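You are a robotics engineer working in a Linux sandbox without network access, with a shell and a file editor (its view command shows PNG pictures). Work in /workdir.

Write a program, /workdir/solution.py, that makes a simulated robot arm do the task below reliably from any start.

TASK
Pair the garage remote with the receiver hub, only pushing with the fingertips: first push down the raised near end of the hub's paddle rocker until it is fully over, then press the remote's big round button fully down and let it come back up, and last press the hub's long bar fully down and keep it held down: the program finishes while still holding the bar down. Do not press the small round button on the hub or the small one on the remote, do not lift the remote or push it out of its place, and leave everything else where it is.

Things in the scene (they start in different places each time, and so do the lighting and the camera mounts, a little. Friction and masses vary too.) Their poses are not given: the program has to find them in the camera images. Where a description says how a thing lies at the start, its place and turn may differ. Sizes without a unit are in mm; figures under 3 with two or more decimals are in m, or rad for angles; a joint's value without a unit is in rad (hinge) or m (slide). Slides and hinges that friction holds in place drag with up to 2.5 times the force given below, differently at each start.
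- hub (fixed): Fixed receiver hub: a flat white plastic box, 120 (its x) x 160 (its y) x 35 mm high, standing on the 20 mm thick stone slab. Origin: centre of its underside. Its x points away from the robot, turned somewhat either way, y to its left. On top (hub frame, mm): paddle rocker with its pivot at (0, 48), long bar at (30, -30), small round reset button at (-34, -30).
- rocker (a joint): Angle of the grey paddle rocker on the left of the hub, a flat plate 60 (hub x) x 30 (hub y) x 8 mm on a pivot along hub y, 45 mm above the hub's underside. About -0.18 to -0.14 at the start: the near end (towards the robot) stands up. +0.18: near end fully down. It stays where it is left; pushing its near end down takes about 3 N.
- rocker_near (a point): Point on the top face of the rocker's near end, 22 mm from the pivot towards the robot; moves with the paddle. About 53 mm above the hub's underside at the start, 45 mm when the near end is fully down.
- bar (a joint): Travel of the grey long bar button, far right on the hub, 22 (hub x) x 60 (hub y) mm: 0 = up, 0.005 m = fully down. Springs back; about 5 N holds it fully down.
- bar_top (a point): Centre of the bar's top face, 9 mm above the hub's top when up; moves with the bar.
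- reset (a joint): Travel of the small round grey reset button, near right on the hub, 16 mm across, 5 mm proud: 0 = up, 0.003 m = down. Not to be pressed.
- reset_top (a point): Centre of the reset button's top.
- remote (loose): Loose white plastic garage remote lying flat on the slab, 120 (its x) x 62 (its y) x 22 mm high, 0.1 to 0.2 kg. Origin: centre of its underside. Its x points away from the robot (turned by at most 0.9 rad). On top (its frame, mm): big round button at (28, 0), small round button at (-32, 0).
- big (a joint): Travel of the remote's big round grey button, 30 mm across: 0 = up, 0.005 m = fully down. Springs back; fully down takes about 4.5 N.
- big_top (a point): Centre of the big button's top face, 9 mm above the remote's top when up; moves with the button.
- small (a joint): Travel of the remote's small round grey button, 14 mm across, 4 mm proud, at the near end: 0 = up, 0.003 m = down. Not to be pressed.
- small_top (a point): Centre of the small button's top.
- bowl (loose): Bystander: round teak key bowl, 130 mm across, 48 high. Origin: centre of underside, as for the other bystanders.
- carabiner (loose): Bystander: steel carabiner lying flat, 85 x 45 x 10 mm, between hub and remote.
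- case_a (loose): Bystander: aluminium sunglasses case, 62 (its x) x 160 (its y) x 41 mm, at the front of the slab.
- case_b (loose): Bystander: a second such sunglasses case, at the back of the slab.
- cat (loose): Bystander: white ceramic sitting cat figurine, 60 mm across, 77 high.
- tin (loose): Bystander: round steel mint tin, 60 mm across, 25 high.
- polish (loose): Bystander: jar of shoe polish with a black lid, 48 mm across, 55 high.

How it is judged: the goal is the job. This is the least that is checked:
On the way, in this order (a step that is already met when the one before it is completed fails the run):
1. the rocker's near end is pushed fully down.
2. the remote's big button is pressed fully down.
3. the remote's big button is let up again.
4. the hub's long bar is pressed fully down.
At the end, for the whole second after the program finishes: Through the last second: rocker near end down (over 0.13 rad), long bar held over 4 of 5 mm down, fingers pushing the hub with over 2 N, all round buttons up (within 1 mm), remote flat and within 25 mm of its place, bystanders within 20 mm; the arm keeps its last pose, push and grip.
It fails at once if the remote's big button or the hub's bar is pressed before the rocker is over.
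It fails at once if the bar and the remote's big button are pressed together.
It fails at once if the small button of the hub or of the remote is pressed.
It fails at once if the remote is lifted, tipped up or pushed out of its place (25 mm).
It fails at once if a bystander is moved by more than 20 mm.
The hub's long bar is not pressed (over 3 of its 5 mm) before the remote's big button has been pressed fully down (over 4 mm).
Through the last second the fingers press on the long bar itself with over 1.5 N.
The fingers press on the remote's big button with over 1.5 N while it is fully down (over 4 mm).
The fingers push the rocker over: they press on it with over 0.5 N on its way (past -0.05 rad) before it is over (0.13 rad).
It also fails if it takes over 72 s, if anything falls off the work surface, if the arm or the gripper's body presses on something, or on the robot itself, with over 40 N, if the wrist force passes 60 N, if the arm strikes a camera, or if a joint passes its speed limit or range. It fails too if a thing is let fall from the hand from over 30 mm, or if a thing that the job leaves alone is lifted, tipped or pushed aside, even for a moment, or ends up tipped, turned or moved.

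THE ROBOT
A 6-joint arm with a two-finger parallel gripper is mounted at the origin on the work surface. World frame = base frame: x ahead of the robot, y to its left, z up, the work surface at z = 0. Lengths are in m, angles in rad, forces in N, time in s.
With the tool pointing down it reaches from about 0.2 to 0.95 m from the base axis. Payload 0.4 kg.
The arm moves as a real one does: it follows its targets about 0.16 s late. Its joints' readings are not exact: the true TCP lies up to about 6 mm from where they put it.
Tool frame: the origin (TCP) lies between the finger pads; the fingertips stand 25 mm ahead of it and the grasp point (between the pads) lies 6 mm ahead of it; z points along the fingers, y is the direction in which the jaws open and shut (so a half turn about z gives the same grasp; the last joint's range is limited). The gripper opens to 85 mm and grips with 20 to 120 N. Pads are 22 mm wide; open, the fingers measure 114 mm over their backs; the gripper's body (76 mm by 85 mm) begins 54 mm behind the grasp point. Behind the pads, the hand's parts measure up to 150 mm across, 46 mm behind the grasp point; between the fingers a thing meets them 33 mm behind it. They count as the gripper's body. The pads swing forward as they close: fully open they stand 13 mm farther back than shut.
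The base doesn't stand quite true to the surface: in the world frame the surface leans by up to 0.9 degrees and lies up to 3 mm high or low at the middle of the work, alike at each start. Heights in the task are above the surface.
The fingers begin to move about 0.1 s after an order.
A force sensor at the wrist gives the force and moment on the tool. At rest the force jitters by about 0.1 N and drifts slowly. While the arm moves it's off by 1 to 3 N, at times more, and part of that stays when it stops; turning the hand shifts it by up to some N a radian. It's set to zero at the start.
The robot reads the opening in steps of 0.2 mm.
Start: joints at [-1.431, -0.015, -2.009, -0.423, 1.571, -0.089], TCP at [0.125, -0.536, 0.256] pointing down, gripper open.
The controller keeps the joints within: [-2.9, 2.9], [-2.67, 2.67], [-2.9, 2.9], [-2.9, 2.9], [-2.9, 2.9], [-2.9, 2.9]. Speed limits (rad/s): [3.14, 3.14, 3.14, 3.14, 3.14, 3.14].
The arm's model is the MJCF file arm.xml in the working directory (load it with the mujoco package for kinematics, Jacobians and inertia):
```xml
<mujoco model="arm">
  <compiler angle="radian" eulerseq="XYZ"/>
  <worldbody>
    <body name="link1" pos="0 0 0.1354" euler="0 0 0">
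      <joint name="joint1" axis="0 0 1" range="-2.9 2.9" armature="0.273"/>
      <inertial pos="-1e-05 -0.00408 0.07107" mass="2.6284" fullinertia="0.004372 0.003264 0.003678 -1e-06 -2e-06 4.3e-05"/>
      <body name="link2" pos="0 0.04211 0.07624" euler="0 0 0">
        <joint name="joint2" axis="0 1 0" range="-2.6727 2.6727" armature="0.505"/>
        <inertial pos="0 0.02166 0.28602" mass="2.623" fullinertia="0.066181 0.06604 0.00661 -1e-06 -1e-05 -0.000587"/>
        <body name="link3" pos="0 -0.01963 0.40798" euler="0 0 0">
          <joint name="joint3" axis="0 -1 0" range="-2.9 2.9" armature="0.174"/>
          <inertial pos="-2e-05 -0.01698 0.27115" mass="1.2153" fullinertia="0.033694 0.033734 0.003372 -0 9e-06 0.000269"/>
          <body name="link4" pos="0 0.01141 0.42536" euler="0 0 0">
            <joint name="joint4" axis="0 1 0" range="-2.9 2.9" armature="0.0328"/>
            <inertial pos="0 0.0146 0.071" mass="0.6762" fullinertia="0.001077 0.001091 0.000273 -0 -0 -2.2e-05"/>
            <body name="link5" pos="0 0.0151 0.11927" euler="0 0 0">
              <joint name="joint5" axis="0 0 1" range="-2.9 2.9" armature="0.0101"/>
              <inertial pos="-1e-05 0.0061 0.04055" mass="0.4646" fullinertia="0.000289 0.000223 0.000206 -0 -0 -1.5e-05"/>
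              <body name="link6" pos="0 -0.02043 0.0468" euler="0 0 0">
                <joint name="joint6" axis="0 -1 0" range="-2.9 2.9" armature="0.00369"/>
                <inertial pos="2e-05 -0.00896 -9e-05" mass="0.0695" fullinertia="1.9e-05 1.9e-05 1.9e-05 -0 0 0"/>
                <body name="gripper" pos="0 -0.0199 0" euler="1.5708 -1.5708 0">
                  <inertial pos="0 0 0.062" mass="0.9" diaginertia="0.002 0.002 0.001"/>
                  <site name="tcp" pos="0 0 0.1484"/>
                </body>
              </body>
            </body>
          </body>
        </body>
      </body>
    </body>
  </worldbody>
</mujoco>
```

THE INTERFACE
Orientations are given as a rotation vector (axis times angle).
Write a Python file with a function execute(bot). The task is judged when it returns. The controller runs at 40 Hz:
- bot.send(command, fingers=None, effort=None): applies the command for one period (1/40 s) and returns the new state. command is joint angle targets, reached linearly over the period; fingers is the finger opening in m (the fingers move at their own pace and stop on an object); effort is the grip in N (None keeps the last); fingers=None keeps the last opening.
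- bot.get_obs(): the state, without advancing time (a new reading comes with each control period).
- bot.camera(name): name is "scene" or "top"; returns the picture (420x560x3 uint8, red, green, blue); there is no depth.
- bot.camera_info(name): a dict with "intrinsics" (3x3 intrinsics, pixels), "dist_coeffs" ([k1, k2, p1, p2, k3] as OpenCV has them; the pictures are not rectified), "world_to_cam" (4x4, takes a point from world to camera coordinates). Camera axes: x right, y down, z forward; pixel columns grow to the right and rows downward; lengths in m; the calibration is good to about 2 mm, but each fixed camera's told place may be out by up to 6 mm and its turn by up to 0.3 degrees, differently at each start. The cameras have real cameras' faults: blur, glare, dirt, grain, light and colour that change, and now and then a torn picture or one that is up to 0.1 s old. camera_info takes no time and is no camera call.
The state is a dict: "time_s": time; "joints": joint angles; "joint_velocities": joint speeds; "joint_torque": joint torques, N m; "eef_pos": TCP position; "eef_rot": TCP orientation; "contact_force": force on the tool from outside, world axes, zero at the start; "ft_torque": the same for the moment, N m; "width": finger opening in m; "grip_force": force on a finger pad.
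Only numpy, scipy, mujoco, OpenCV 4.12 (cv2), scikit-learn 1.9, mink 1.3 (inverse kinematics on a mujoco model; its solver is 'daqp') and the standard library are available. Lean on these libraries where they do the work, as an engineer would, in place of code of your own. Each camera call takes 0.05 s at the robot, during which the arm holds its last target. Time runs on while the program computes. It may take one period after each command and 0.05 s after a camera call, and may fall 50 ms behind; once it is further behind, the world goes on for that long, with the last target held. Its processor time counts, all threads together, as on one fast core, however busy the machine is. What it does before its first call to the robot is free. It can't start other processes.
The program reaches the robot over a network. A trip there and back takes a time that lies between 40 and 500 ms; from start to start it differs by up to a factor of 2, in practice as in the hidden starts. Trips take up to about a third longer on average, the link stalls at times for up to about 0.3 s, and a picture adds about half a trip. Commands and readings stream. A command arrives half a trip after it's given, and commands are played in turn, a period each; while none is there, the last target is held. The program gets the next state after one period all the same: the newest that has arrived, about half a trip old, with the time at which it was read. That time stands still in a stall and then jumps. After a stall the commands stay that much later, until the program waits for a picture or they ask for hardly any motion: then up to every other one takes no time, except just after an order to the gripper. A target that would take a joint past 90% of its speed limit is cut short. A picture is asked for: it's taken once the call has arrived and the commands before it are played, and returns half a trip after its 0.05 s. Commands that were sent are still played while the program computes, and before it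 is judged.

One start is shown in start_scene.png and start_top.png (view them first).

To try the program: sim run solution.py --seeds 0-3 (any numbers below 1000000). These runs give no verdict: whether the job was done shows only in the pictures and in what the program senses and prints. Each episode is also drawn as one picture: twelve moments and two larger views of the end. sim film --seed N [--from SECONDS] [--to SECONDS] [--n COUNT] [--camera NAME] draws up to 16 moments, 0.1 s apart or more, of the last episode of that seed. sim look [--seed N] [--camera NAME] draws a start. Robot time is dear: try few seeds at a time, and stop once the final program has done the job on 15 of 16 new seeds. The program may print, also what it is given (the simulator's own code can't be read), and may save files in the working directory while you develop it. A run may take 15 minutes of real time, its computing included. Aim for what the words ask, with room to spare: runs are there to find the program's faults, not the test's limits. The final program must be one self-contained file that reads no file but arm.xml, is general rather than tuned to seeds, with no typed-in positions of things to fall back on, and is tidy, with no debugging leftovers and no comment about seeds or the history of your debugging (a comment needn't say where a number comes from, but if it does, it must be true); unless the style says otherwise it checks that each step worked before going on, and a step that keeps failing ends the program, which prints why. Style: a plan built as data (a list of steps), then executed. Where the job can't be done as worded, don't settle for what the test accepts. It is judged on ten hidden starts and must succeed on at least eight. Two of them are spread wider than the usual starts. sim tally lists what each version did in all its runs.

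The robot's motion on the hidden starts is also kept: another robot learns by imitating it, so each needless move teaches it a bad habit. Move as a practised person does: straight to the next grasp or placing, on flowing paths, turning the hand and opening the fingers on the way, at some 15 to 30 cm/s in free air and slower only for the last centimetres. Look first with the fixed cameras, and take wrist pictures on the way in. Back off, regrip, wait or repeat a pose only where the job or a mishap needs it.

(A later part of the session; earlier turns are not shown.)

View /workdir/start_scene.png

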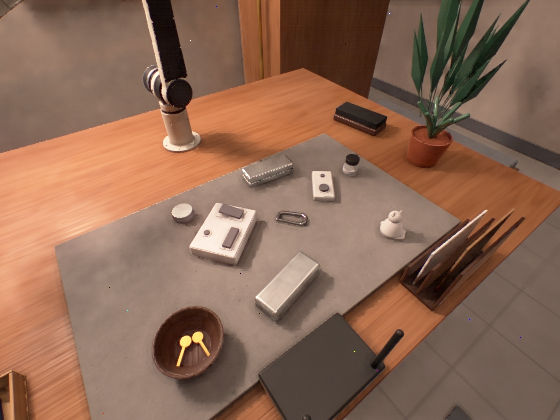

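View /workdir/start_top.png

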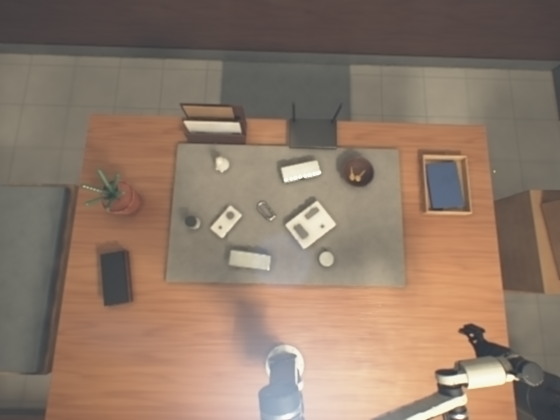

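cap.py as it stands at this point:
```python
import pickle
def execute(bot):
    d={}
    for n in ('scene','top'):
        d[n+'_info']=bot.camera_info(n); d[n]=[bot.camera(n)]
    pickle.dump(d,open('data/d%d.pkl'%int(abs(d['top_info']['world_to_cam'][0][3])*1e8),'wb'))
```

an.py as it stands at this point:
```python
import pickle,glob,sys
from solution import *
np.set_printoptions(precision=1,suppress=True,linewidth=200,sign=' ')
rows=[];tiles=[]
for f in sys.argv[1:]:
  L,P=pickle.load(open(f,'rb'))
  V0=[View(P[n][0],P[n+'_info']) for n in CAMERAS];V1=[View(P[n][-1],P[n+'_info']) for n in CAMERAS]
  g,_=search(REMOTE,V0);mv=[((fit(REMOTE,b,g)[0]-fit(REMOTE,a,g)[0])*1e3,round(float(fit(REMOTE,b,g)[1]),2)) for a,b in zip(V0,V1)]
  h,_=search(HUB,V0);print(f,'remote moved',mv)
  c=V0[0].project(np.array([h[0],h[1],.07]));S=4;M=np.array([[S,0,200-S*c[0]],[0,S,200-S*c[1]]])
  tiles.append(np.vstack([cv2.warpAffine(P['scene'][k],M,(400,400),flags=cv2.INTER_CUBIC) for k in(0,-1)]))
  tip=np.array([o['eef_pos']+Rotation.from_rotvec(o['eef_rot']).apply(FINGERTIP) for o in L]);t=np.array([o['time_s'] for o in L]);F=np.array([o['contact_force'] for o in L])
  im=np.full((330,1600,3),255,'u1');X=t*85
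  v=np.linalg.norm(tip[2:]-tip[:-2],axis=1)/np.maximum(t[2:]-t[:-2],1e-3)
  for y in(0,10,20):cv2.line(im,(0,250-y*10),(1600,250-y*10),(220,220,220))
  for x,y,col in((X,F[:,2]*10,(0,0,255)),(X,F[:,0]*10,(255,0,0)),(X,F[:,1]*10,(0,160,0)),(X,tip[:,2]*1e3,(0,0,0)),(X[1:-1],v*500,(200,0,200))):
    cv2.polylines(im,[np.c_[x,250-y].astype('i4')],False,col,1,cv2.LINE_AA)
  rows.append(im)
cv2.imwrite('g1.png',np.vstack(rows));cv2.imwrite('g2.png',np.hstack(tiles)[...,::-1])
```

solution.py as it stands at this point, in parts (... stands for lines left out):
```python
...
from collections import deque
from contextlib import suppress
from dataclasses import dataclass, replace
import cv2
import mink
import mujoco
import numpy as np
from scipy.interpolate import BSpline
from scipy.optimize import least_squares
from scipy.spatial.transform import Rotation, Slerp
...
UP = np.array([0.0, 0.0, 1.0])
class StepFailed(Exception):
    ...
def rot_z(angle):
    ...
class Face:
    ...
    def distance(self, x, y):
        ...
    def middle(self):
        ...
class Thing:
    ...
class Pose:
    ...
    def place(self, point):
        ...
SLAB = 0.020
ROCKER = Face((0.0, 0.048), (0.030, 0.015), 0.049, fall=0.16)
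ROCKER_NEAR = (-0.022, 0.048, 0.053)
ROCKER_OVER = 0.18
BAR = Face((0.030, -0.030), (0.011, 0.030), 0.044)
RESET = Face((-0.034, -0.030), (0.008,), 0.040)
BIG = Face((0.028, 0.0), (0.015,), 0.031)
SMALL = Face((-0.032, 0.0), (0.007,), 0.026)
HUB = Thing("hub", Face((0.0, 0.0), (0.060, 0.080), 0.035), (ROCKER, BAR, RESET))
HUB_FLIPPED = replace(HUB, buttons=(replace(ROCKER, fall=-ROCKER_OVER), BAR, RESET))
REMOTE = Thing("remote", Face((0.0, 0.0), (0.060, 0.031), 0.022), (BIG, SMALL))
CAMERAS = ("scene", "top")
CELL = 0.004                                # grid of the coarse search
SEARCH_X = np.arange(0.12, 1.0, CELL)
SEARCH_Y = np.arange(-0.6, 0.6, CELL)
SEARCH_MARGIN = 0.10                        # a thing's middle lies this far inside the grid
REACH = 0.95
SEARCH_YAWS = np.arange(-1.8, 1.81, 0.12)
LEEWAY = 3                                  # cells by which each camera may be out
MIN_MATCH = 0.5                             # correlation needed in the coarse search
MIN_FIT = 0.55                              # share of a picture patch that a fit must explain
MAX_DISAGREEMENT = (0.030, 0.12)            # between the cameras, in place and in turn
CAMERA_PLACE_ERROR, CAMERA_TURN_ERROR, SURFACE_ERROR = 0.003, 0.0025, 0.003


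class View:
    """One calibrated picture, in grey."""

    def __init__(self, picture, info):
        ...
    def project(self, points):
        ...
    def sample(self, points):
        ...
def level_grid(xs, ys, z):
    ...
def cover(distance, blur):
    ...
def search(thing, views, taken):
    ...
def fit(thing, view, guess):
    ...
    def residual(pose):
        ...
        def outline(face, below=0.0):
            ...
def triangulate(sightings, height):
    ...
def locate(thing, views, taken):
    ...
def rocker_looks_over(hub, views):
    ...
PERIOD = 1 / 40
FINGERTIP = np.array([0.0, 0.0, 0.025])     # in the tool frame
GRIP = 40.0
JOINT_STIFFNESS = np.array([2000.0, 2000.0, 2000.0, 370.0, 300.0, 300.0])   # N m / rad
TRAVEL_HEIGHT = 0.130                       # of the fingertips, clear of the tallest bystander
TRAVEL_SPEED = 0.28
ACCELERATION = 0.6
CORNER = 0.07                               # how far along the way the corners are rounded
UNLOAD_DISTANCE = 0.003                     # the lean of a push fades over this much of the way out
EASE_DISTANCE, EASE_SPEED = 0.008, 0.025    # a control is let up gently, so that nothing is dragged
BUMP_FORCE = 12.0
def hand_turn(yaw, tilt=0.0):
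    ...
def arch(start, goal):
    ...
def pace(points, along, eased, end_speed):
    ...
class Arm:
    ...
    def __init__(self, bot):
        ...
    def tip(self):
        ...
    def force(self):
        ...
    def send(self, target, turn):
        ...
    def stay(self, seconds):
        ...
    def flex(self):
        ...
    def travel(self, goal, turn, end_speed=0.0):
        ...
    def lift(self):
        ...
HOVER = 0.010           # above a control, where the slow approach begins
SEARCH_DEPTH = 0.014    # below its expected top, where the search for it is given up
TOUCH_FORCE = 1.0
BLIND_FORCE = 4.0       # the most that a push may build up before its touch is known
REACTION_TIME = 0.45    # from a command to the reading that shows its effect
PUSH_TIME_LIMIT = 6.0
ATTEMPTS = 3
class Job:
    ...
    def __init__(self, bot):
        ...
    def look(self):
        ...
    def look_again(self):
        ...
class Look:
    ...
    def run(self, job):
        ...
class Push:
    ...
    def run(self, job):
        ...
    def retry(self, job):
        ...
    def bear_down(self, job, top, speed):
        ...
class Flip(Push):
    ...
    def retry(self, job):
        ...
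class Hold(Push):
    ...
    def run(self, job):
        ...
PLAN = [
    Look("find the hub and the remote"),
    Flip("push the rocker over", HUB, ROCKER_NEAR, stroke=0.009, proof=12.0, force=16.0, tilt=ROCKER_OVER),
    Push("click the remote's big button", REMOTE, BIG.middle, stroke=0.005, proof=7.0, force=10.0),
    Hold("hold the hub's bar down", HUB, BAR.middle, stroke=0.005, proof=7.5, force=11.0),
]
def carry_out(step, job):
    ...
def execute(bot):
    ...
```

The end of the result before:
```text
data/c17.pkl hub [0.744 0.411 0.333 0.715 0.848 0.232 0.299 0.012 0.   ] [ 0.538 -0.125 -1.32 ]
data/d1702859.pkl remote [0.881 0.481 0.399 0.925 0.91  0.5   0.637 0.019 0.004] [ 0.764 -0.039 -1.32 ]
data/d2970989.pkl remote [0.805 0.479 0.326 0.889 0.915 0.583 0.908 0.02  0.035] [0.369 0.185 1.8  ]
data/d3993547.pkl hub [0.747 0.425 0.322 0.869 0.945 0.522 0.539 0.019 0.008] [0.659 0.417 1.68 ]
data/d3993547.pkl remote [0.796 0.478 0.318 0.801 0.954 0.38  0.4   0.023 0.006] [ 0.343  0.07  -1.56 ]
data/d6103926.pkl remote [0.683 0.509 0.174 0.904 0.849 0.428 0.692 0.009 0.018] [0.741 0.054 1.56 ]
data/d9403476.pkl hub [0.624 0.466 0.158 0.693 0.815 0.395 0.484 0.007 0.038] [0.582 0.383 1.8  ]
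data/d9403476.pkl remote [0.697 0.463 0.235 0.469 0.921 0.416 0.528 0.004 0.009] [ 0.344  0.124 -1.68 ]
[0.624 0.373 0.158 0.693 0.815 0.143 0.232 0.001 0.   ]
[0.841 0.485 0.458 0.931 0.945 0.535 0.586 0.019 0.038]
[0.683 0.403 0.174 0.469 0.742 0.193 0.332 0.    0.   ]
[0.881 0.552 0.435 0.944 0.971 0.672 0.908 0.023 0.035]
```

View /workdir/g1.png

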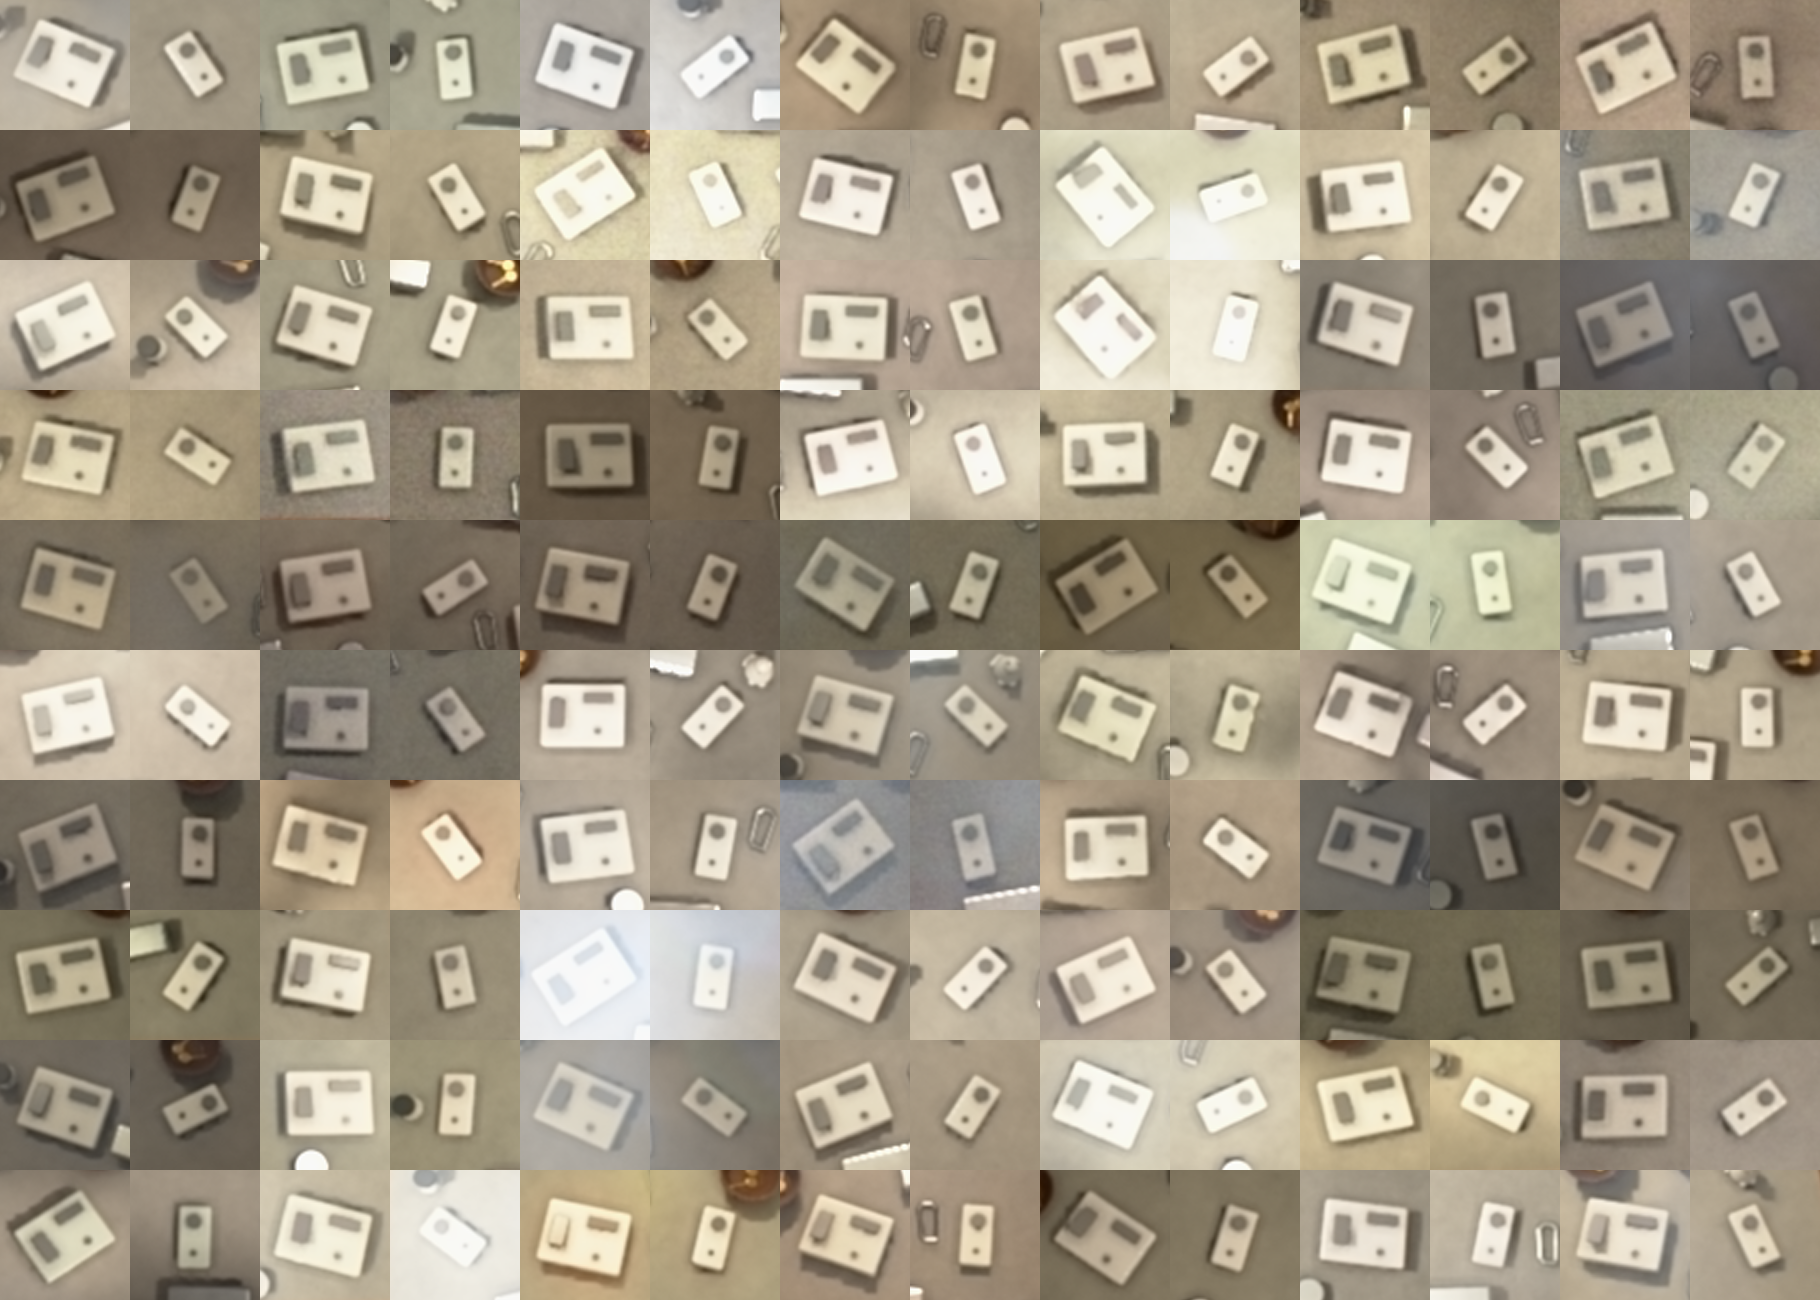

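```bash
cd /workdir; python3 - <<'E'
import pickle,cv2,numpy as np
s=open('solution.py').read()
s=s.replace("MIN_MATCH = 0.5  ","MIN_MATCH = 0.55 ").replace("(0.030, 0.12)   ","(0.035, 0.12)   ")
open('solution.py','w').write(s)
D=[pickle.load(open('data/d%d.pkl'%k,'rb')) for k in(9403476,6103926,3993547)]
cv2.imwrite('g1.png',np.vstack([np.hstack([d[n][0] for d in D]) for n in('scene','top')])[...,::-1])
E
cat > key.py <<'E'
def execute(bot): print('key',int(abs(bot.camera_info('top')['world_to_cam'][0][3])*1e8))
E
sim run key.py --seeds 100-149 | grep -B3 -E 'key (9403476|6103926|3993547|2970989)' | grep -E 'seed|key'
```

View /workdir/g1.png

```text
seed 103: ran (1.3 s)
    key 2970989
seed 110: ran (1.3 s)
    key 3993547
seed 118: ran (1.3 s)
    key 6103926
seed 146: ran (1.3 s)
    key 9403476
```

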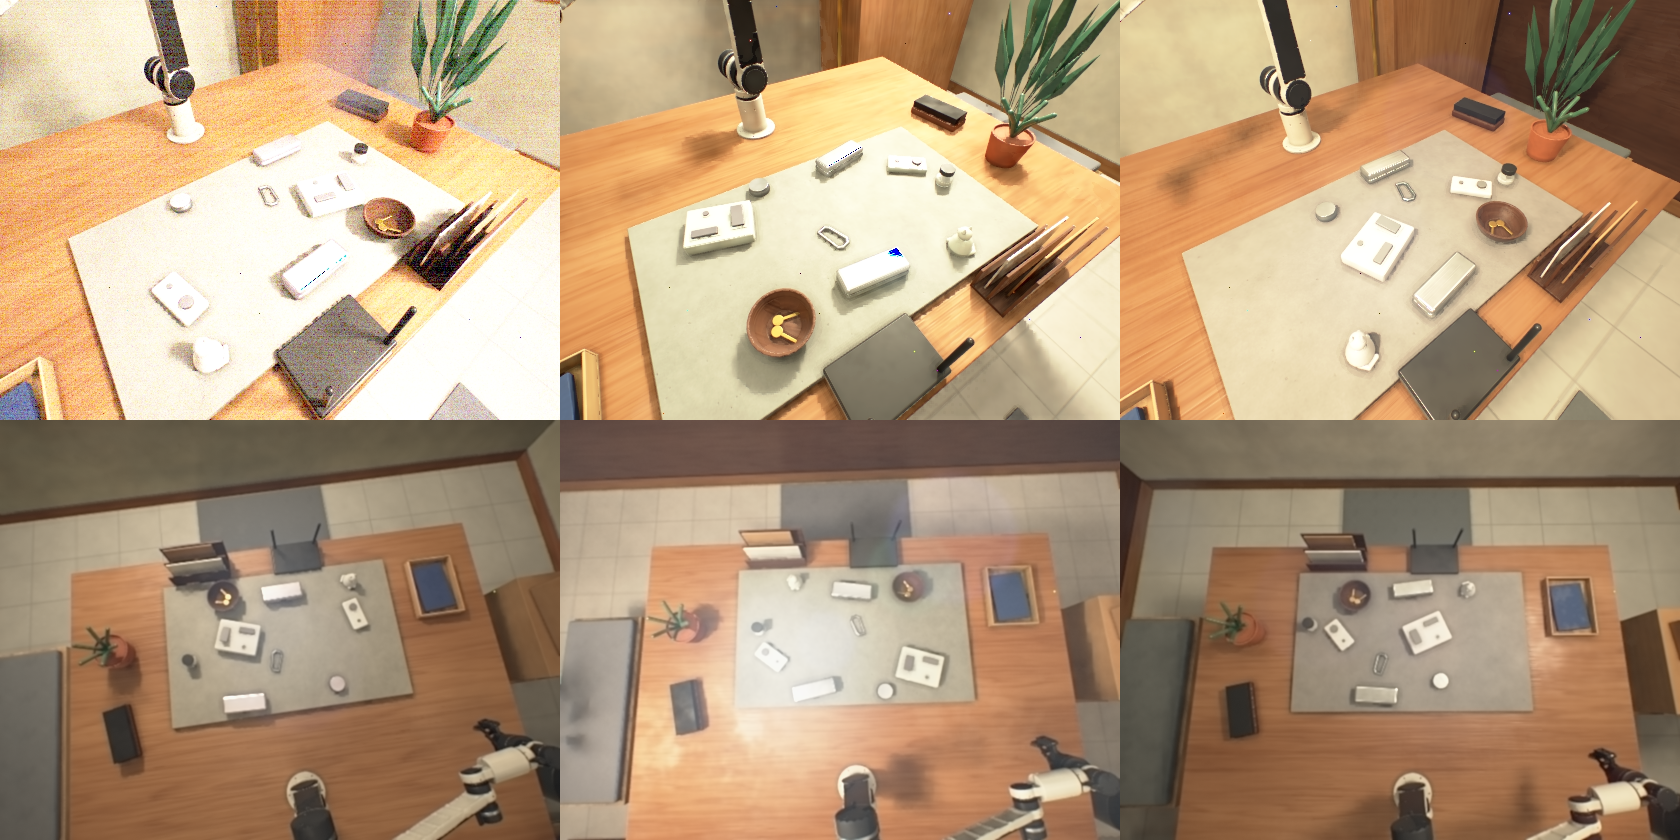

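```bash
cd /workdir; sed -i 's/MIN_MATCH = 0.55 /MIN_MATCH = 0.5  /' solution.py; sed -i 's/g,_=search(REMOTE,V0)/g=search(REMOTE,V0,{HUB:locate(HUB,V0,{})})[0][0]/; s/h,_=search(HUB,V0)/h=search(HUB,V0,{})[0][0]/' an.py
cat >> an.py <<'E'
T=[]
for f in sys.argv[1:]:
  L,P=pickle.load(open(f,'rb'));a,b=(P['scene'][k].mean(2) for k in(0,-1));b*=np.median(a)/np.median(b);T.append(np.dstack([a,b,b]).clip(0,255).astype('u1')[90:,:])
cv2.imwrite('g3.png',np.hstack(T))
E
rm data/r_*; cat solution.py dev_tail.py > dev.py; for s in 110 118 146; do sim run dev.py --seeds $s; done; python3 an.py data/r_*.pkl
```

View /workdir/g2.png

View /workdir/g3.png

```text
seed 110: ran (15.79 s, 0.32 s of it while the program computed)
  peaks (forces smoothed over 0.04 s; joint_speed as a share of its limit): {'wrist_N': 19.32, 'joint_speed': 0.2}
  printed:
    find the hub and the remote: hub at (0.587, -0.061) turned 0.42, remote at (0.581, 0.280) turned 0.68
    push the rocker over: gave 10.4 mm, then stood firm at 15.8 N
    click the remote's big button: gave 5.1 mm, then stood firm at 8.5 N
    hold the hub's bar down: gave 5.1 mm, then stood firm at 8.7 N; holding with 12.7 N
    Done: the bar is being held down.
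    data/r_39935.pkl
seed 110 drawn, picture: /workdir/pics/film_130_110.png
1 run
seed 118: ran (17.93 s, 0.33 s of it while the program computed)
  peaks (forces smoothed over 0.04 s; joint_speed as a share of its limit): {'wrist_N': 27.57, 'joint_speed': 0.21}
  printed:
    find the hub and the remote: hub at (0.422, -0.256) turned -0.30, remote at (0.480, 0.311) turned 0.92
    push the rocker over: gave 10.7 mm, then stood firm at 17.2 N
    click the remote's big button: gave 5.4 mm, then stood firm at 7.1 N
    hold the hub's bar down: gave 5.1 mm, then stood firm at 9.1 N; holding with 12.6 N
    Done: the bar is being held down.
    data/r_61039.pkl
seed 118 drawn, picture: /workdir/pics/film_131_118.png
1 run
seed 146: ran (18.25 s, 0.31 s of it while the program computed)
  peaks (forces smoothed over 0.04 s; joint_speed as a share of its limit): {'wrist_N': 16.41, 'joint_speed': 0.24}
  printed:
    find the hub and the remote: hub at (0.594, 0.177) turned -0.28, remote at (0.629, -0.290) turned 0.25
    push the rocker over: gave 10.8 mm, then stood firm at 14.1 N
    click the remote's big button: gave 5.2 mm, then stood firm at 8.2 N
    hold the hub's bar down: gave 5.3 mm, then stood firm at 9.2 N; holding with 12.5 N
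    Done: the bar is being held down.
    data/r_94034.pkl
seed 146 drawn, picture: /workdir/pics/film_132_146.png
1 run
data/r_39935.pkl remote moved [(array([-0.9, -1.8,  5.3]), 0.78), (array([ 2.5, -1.1, 27.6]), 0.65)]
data/r_61039.pkl remote moved [(array([-0.7, -0.8,  2.9]), 0.88), (array([-1.2, -1. , 10. ]), 0.82)]
data/r_94034.pkl remote moved [(array([  0.3,   1.2,  18. ]), 0.41), (array([-1.2,  0.9, 15.7]), 0.92)]
```

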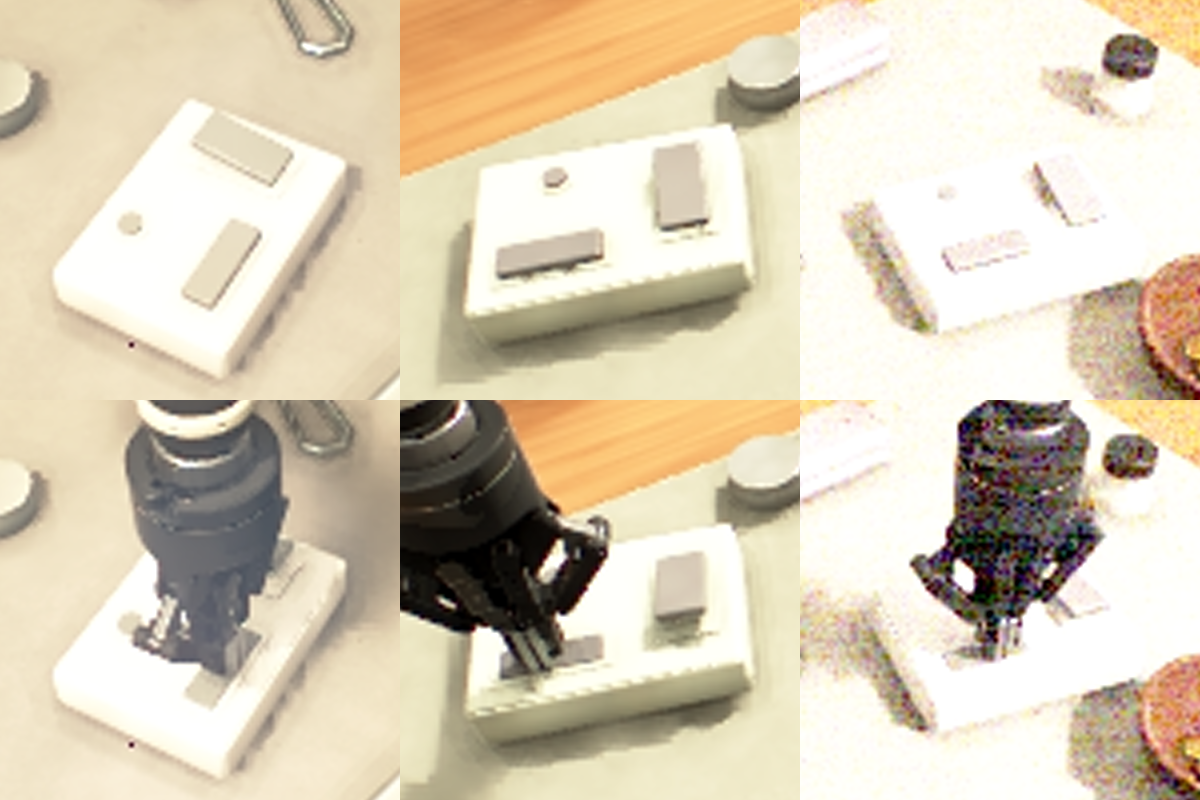

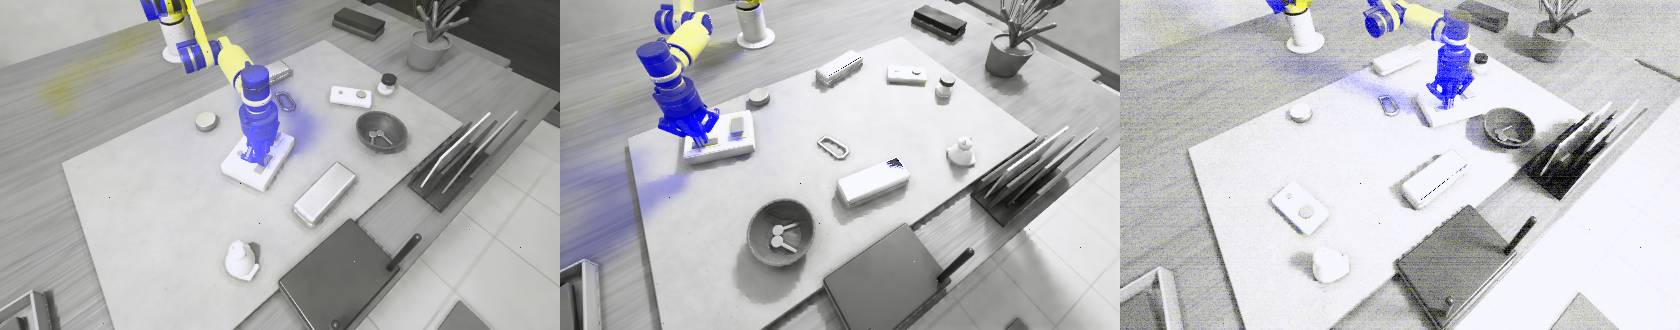

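```bash
cd /workdir; sed -n '80,100p;245,470p' solution.py; awk 'length>120' solution.py; sim run solution.py --seeds 2000-2007
```

```text

HUB = Thing("hub", Face((0.0, 0.0), (0.060, 0.080), 0.035), (ROCKER, BAR, RESET))
HUB_FLIPPED = replace(HUB, buttons=(replace(ROCKER, fall=-ROCKER_OVER), BAR, RESET))
REMOTE = Thing("remote", Face((0.0, 0.0), (0.060, 0.031), 0.022), (BIG, SMALL))


# ---------------------------------------------------------------------------- vision

CAMERAS = ("scene", "top")
CELL = 0.004                                # grid of the coarse search
SEARCH_X = np.arange(0.12, 1.0, CELL)
SEARCH_Y = np.arange(-0.6, 0.6, CELL)
SEARCH_MARGIN = 0.10                        # a thing's middle lies this far inside the grid
REACH = 0.95
SEARCH_YAWS = np.arange(-1.8, 1.81, 0.12)
LEEWAY = 3                                  # cells by which each camera may be out
MIN_MATCH = 0.5                             # correlation needed in the coarse search
MIN_FIT = 0.55                              # share of a picture patch that a fit must explain
MAX_DISAGREEMENT = (0.035, 0.12)            # between the cameras, in place and in turn
CAMERA_PLACE_ERROR, CAMERA_TURN_ERROR, SURFACE_ERROR = 0.003, 0.0025, 0.003



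def rocker_looks_over(hub, views):
    guess = np.append(hub.origin[:2], hub.yaw)
    return sum(fit(HUB_FLIPPED, view, guess)[1] - fit(HUB, view, guess)[1] for view in views) > 0


# ---------------------------------------------------------------------------- the arm

PERIOD = 1 / 40
FINGERTIP = np.array([0.0, 0.0, 0.025])     # in the tool frame
GRIP = 40.0
JOINT_STIFFNESS = np.array([2000.0, 2000.0, 2000.0, 370.0, 300.0, 300.0])   # N m / rad
TRAVEL_HEIGHT = 0.130                       # of the fingertips, clear of the tallest bystander
TRAVEL_SPEED = 0.28
ACCELERATION = 0.6
CORNER = 0.07                               # how far along the way the corners are rounded
UNLOAD_DISTANCE = 0.003                     # the lean of a push fades over this much of the way out
EASE_DISTANCE, EASE_SPEED = 0.008, 0.025    # a control is let up gently, so that nothing is dragged
BUMP_FORCE = 12.0


def hand_turn(yaw, tilt=0.0):
    """Fingers down, the pads' width along `yaw`, the hand leaning back by `tilt`."""
    return Rotation.from_euler("ZYX", [yaw, -tilt, np.pi])


def arch(start, goal):
    """Closely spaced points from start to goal: straight up if need be, across, and straight down."""
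    above_start = np.append(start[:2], max(start[2], TRAVEL_HEIGHT))
    above_goal = np.append(goal[:2], max(goal[2], TRAVEL_HEIGHT))
    across = above_goal - above_start
    corner = across * min(CORNER / max(np.linalg.norm(across), 1e-9), 1 / 3)
    controls = [start, above_start, above_start + corner, above_goal - corner, above_goal, goal]
    curve = BSpline([0, 0, 0, 0, 1, 2, 3, 3, 3, 3], controls, 3)(np.linspace(0, 3, 600))
    along = np.append(0, np.cumsum(np.linalg.norm(np.diff(curve, axis=0), axis=1)))
    even = np.linspace(0, along[-1], 400)
    return np.column_stack([np.interp(even, along, axis) for axis in curve.T]), even


def pace(points, along, eased, end_speed):
    """The distance covered after each period, from rest, within the speed and acceleration limits."""
    step = along[1]
    bend = np.linalg.norm(np.gradient(np.gradient(points, step, axis=0), step, axis=0), axis=1)
    squared = np.minimum(TRAVEL_SPEED ** 2, 1.5 * ACCELERATION / np.maximum(bend, 1e-6))
    squared[along < eased] = EASE_SPEED ** 2
    squared[0], squared[-1] = 0.0, end_speed ** 2
    speed = np.sqrt(np.min(squared + 2 * ACCELERATION * np.abs(along[:, None] - along), axis=1))
    times = np.append(0, np.cumsum(2 * step / (speed[1:] + speed[:-1])))
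    return np.interp(np.linspace(0, times[-1], int(times[-1] / PERIOD) + 2)[1:], times, along)


class Arm:
    """Streams fingertip poses to the robot, with the fingers shut."""

    def __init__(self, bot):
        self.model = mujoco.MjModel.from_xml_path("arm.xml")
        self.kinematics = mink.Configuration(self.model)
        self.task = mink.FrameTask("tcp", "site", position_cost=1.0, orientation_cost=1.0)
        self.bot = bot
        self.state = bot.get_obs()
        self.kinematics.update(np.array(self.state["joints"]))
        self.target, self.turn = self.tip, Rotation.from_rotvec(self.state["eef_rot"])

    @property
    def tip(self):
        """Where the fingertips were at the newest reading."""
        return self.state["eef_pos"] + Rotation.from_rotvec(self.state["eef_rot"]).apply(FINGERTIP)

    @property
    def force(self):
        return np.array(self.state["contact_force"])

    def send(self, target, turn):
        """Command one period; tells whether a new reading came with it."""
        self.target, self.turn = target, turn
        self.task.set_target(mink.SE3.from_rotation_and_translation(
            mink.SO3.from_matrix(turn.as_matrix()), target - turn.apply(FINGERTIP)))
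        for _ in range(2):
            change = mink.solve_ik(self.kinematics, [self.task], 1.0, "daqp", damping=1e-6)
            self.kinematics.integrate_inplace(change, 1.0)
        before = self.state["time_s"]
        self.state = self.bot.send(self.kinematics.q.copy(), fingers=0.0, effort=GRIP)
        return self.state["time_s"] > before

    def stay(self, seconds):
        for _ in range(round(seconds / PERIOD)):
            self.send(self.target, self.turn)

    def flex(self):
        """How far the fingertips yield, up and sideways, per newton that pushes them up."""
        jacobian = np.zeros((3, self.model.nv))
        mujoco.mj_jac(self.model, self.kinematics.data, jacobian, None, self.target, self.model.body("gripper").id)
        return jacobian @ (jacobian[2] / JOINT_STIFFNESS)

    def travel(self, goal, turn, end_speed=0.0):
        """Let go of whatever is being pushed and arch over to the goal, turning the hand on the way."""
        start, lean = self.tip, self.target - self.tip
        if np.linalg.norm(goal - start) < 0.002:
            return
        points, along = arch(start, goal)
        turning = Slerp([0, 1], Rotation.concatenate([self.turn, turn]))
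        eased = EASE_DISTANCE if start[2] < TRAVEL_HEIGHT else 0.0
        for covered in pace(points, along, eased, end_speed):
            point = np.array([np.interp(covered, along, axis) for axis in points.T])
            share = np.interp(covered / along[-1], [0.05, 0.9], [0, 1])
            self.send(point + lean * max(0, 1 - covered / UNLOAD_DISTANCE), turning(share ** 2 * (3 - 2 * share)))
            if np.linalg.norm(self.tip - start) > 0.015 and np.linalg.norm(self.force) > BUMP_FORCE:
                self.send(self.tip, self.turn)
                self.stay(0.5)
                raise StepFailed("the hand bumped into something on its way")

    def lift(self):
        self.travel(np.append(self.tip[:2], max(self.tip[2], TRAVEL_HEIGHT)), self.turn)


# ---------------------------------------------------------------------------- the steps

HOVER = 0.010           # above a control, where the slow approach begins
SEARCH_DEPTH = 0.014    # below its expected top, where the search for it is given up
TOUCH_FORCE = 1.0
BLIND_FORCE = 4.0       # the most that a push may build up before its touch is known
REACTION_TIME = 0.45    # from a command to the reading that shows its effect
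PUSH_TIME_LIMIT = 6.0
ATTEMPTS = 3


class Job:
    """What the steps share: the arm, the newest pictures and the poses found in them."""

    def __init__(self, bot):
        self.bot = bot
        self.arm = Arm(bot)
        self.out_of_view = (self.arm.target, self.arm.turn)
        self.views = []
        self.poses = {}
        self.unloaded = 0.0     # the vertical force reading just before the latest touch

    def look(self):
        self.views = [View(self.bot.camera(name), self.bot.camera_info(name)) for name in CAMERAS]
        self.poses = {}
        for thing in (HUB, REMOTE):
            self.poses[thing] = locate(thing, self.views, self.poses)

    def look_again(self):
        self.arm.travel(*self.out_of_view)
        self.arm.stay(REACTION_TIME)
        self.look()


@dataclass(frozen=True)
class Look:
    name: str

    def run(self, job):
        job.look()
        return ", ".join(f"{thing.name} at ({pose.origin[0]:.3f}, {pose.origin[1]:.3f}) turned {pose.yaw:.2f}"
                         for thing, pose in job.poses.items())

    retry = run


@dataclass(frozen=True)
class Push:
    """Come down on a control and push it to its stop. The next move lets it go."""
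    name: str
    thing: Thing
    point: tuple        # where to push, in the thing's frame
    stroke: float       # how far the control gives there
    proof: float        # a force that only its stop can bear
    force: float        # the force to push with
    tilt: float = 0.0

    def run(self, job):
        top = job.poses[self.thing].place(self.point)
        speed = (self.stroke + 0.001) / REACTION_TIME
        job.arm.travel(top + HOVER * UP, hand_turn(job.poses[HUB].yaw, self.tilt), speed)
        given, force = self.bear_down(job, top, speed)
        if not 0.7 * self.stroke < given < self.stroke + 0.004:
            raise StepFailed(f"it gave {1000 * given:.1f} mm instead of {1000 * self.stroke:.0f}")
        return f"gave {1000 * given:.1f} mm, then stood firm at {force:.1f} N"

    def retry(self, job):
        job.look_again()
        return self.run(job)

    def bear_down(self, job, top, speed):
        """Descend until the stop is felt; gives the stroke and the force found.

        Readings come late, so the target never leads the highest place where the stop could be
        by more than the arm flexes under the force allowed. The arm also flexes outwards, so
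        the target leans inwards to match: the push stays vertical and does not drag the thing.
        """
        arm = job.arm
        flex = arm.flex()
        height = untouched = arm.target[2]
        free_readings = deque([arm.force[2]], maxlen=15)
        lean, firm = 0.0, 0
        touching = False
        for _ in range(round(PUSH_TIME_LIMIT / PERIOD)):
            stop = min(untouched - self.stroke, arm.tip[2])
            lowest = stop - flex[2] * (self.force if touching else BLIND_FORCE)
            height = min(height, max(height - speed * PERIOD, lowest))
            load = np.clip((stop - height) / flex[2], 0, self.force) if touching else 0.0
            lean = min(load, lean + 2 * speed * PERIOD / flex[2])
            if not arm.send(np.append(top[:2] - lean * flex[:2], height), arm.turn):
                continue

            job.unloaded = np.median(free_readings)
            force = arm.force[2] - job.unloaded
            touching = force > TOUCH_FORCE and arm.tip[2] < top[2] + HOVER
            if not touching:
                free_readings.append(arm.force[2])
                untouched = min(arm.tip[2], top[2] + HOVER)
            firm = firm + 1 if force > self.proof else 0
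            if firm >= 2:
                return untouched - arm.tip[2], force
            if untouched < top[2] - SEARCH_DEPTH:
                raise StepFailed("the fingertips met nothing")
        raise StepFailed("its stop was never felt")


class Flip(Push):
    """A push on the rocker, which stays where it is left and so cannot give way twice."""

    def retry(self, job):
seed 2000: ran (14.38 s, 0.3 s of it while the program computed)
  peaks (forces smoothed over 0.04 s; joint_speed as a share of its limit): {'wrist_N': 20.86, 'joint_speed': 0.2}
  printed:
    find the hub and the remote: hub at (0.545, -0.087) turned 0.10, remote at (0.556, 0.189) turned 0.04
    push the rocker over: gave 8.9 mm, then stood firm at 15.1 N
    click the remote's big button: gave 5.2 mm, then stood firm at 9.0 N
    hold the hub's bar down: gave 5.1 mm, then stood firm at 7.9 N; holding with 11.9 N
    Done: the bar is being held down.
seed 2001: ran (25.77 s, 0.78 s of it while the program computed)
  peaks (forces smoothed over 0.04 s; joint_speed as a share of its limit): {'wrist_N': 14.86, 'joint_speed': 0.23}
  printed:
    find the hub and the remote: hub at (0.646, -0.103) turned 0.53, remote at (0.557, 0.058) turned 0.11
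    push the rocker over failed: its stop was never felt
    push the rocker over: seen to be over
    click the remote's big button: gave 5.2 mm, then stood firm at 8.0 N
    hold the hub's bar down: gave 6.1 mm, then stood firm at 9.1 N; holding with 13.4 N
    Done: the bar is being held down.
seed 2002: ran (14.23 s, 0.3 s of it while the program computed)
  peaks (forces smoothed over 0.04 s; joint_speed as a share of its limit): {'wrist_N': 24.69, 'joint_speed': 0.21}
  printed:
    find the hub and the remote: hub at (0.461, -0.249) turned -0.11, remote at (0.500, 0.126) turned -0.97
    push the rocker over: gave 10.4 mm, then stood firm at 13.3 N
    click the remote's big button: gave 5.3 mm, then stood firm at 7.6 N
    hold the hub's bar down: gave 5.3 mm, then stood firm at 8.7 N; holding with 12.4 N
    Done: the bar is being held down.
seed 2003: ran (15.65 s, 0.32 s of it while the program computed)
  peaks (forces smoothed over 0.04 s; joint_speed as a share of its limit): {'wrist_N': 20.71, 'joint_speed': 0.33}
  printed:
    find the hub and the remote: hub at (0.615, -0.140) turned 0.73, remote at (0.488, 0.201) turned -0.07
    push the rocker over: gave 10.5 mm, then stood firm at 15.9 N
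    click the remote's big button: gave 5.2 mm, then stood firm at 8.0 N
    hold the hub's bar down: gave 5.6 mm, then stood firm at 8.4 N; holding with 12.2 N
    Done: the bar is being held down.
seed 2004: ran (15.35 s, 0.3 s of it while the program computed)
  peaks (forces smoothed over 0.04 s; joint_speed as a share of its limit): {'wrist_N': 25.09, 'joint_speed': 0.18}
  printed:
    find the hub and the remote: hub at (0.501, -0.289) turned -0.45, remote at (0.459, 0.071) turned -0.17
    push the rocker over: gave 8.5 mm, then stood firm at 14.5 N
    click the remote's big button: gave 5.4 mm, then stood firm at 7.4 N
    hold the hub's bar down: gave 5.3 mm, then stood firm at 9.0 N; holding with 12.4 N
    Done: the bar is being held down.
seed 2005: ran (26.44 s, 0.63 s of it while the program computed)
  peaks (forces smoothed over 0.04 s; joint_speed as a share of its limit): {'wrist_N': 13.71, 'joint_speed': 0.24}
  printed:
    find the hub and the remote: hub at (0.563, 0.151) turned 0.48, remote at (0.536, -0.058) turned 0.66
    push the rocker over failed: its stop was never felt
    push the rocker over: seen to be over
    click the remote's big button: gave 5.2 mm, then stood firm at 8.2 N
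    hold the hub's bar down: gave 5.1 mm, then stood firm at 9.0 N; holding with 12.6 N
    Done: the bar is being held down.
seed 2006: ran (17.07 s, 0.33 s of it while the program computed)
  peaks (forces smoothed over 0.04 s; joint_speed as a share of its limit): {'wrist_N': 24.62, 'joint_speed': 0.25}
  printed:
    find the hub and the remote: hub at (0.597, 0.238) turned -0.03, remote at (0.449, -0.140) turned -0.37
    push the rocker over: gave 7.6 mm, then stood firm at 13.4 N
    click the remote's big button: gave 5.1 mm, then stood firm at 7.8 N
    hold the hub's bar down: gave 5.1 mm, then stood firm at 8.3 N; holding with 12.5 N
    Done: the bar is being held down.
seed 2007: ran (14.88 s, 0.35 s of it while the program computed)
  peaks (forces smoothed over 0.04 s; joint_speed as a share of its limit): {'wrist_N': 24.65, 'joint_speed': 0.18}
  printed:
    find the hub and the remote: hub at (0.486, -0.263) turned -0.41, remote at (0.533, 0.114) turned -1.15
    push the rocker over: gave 9.9 mm, then stood firm at 14.0 N
    click the remote's big button: gave 5.4 mm, then stood firm at 7.5 N
    hold the hub's bar down: gave 5.4 mm, then stood firm at 9.6 N; holding with 12.5 N
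    Done: the bar is being held down.
seed 2000 drawn, picture: /workdir/pics/film_140_2000.png
seed 2001 drawn, picture: /workdir/pics/film_140_2001.png
seed 2002 drawn, picture: /workdir/pics/film_140_2002.png
seed 2003 drawn, picture: /workdir/pics/film_140_2003.png
seed 2004 drawn, picture: /workdir/pics/film_140_2004.png
seed 2005 drawn, picture: /workdir/pics/film_140_2005.png
seed 2006 drawn, picture: /workdir/pics/film_140_2006.png
seed 2007 drawn, picture: /workdir/pics/film_140_2007.png
8 run
```

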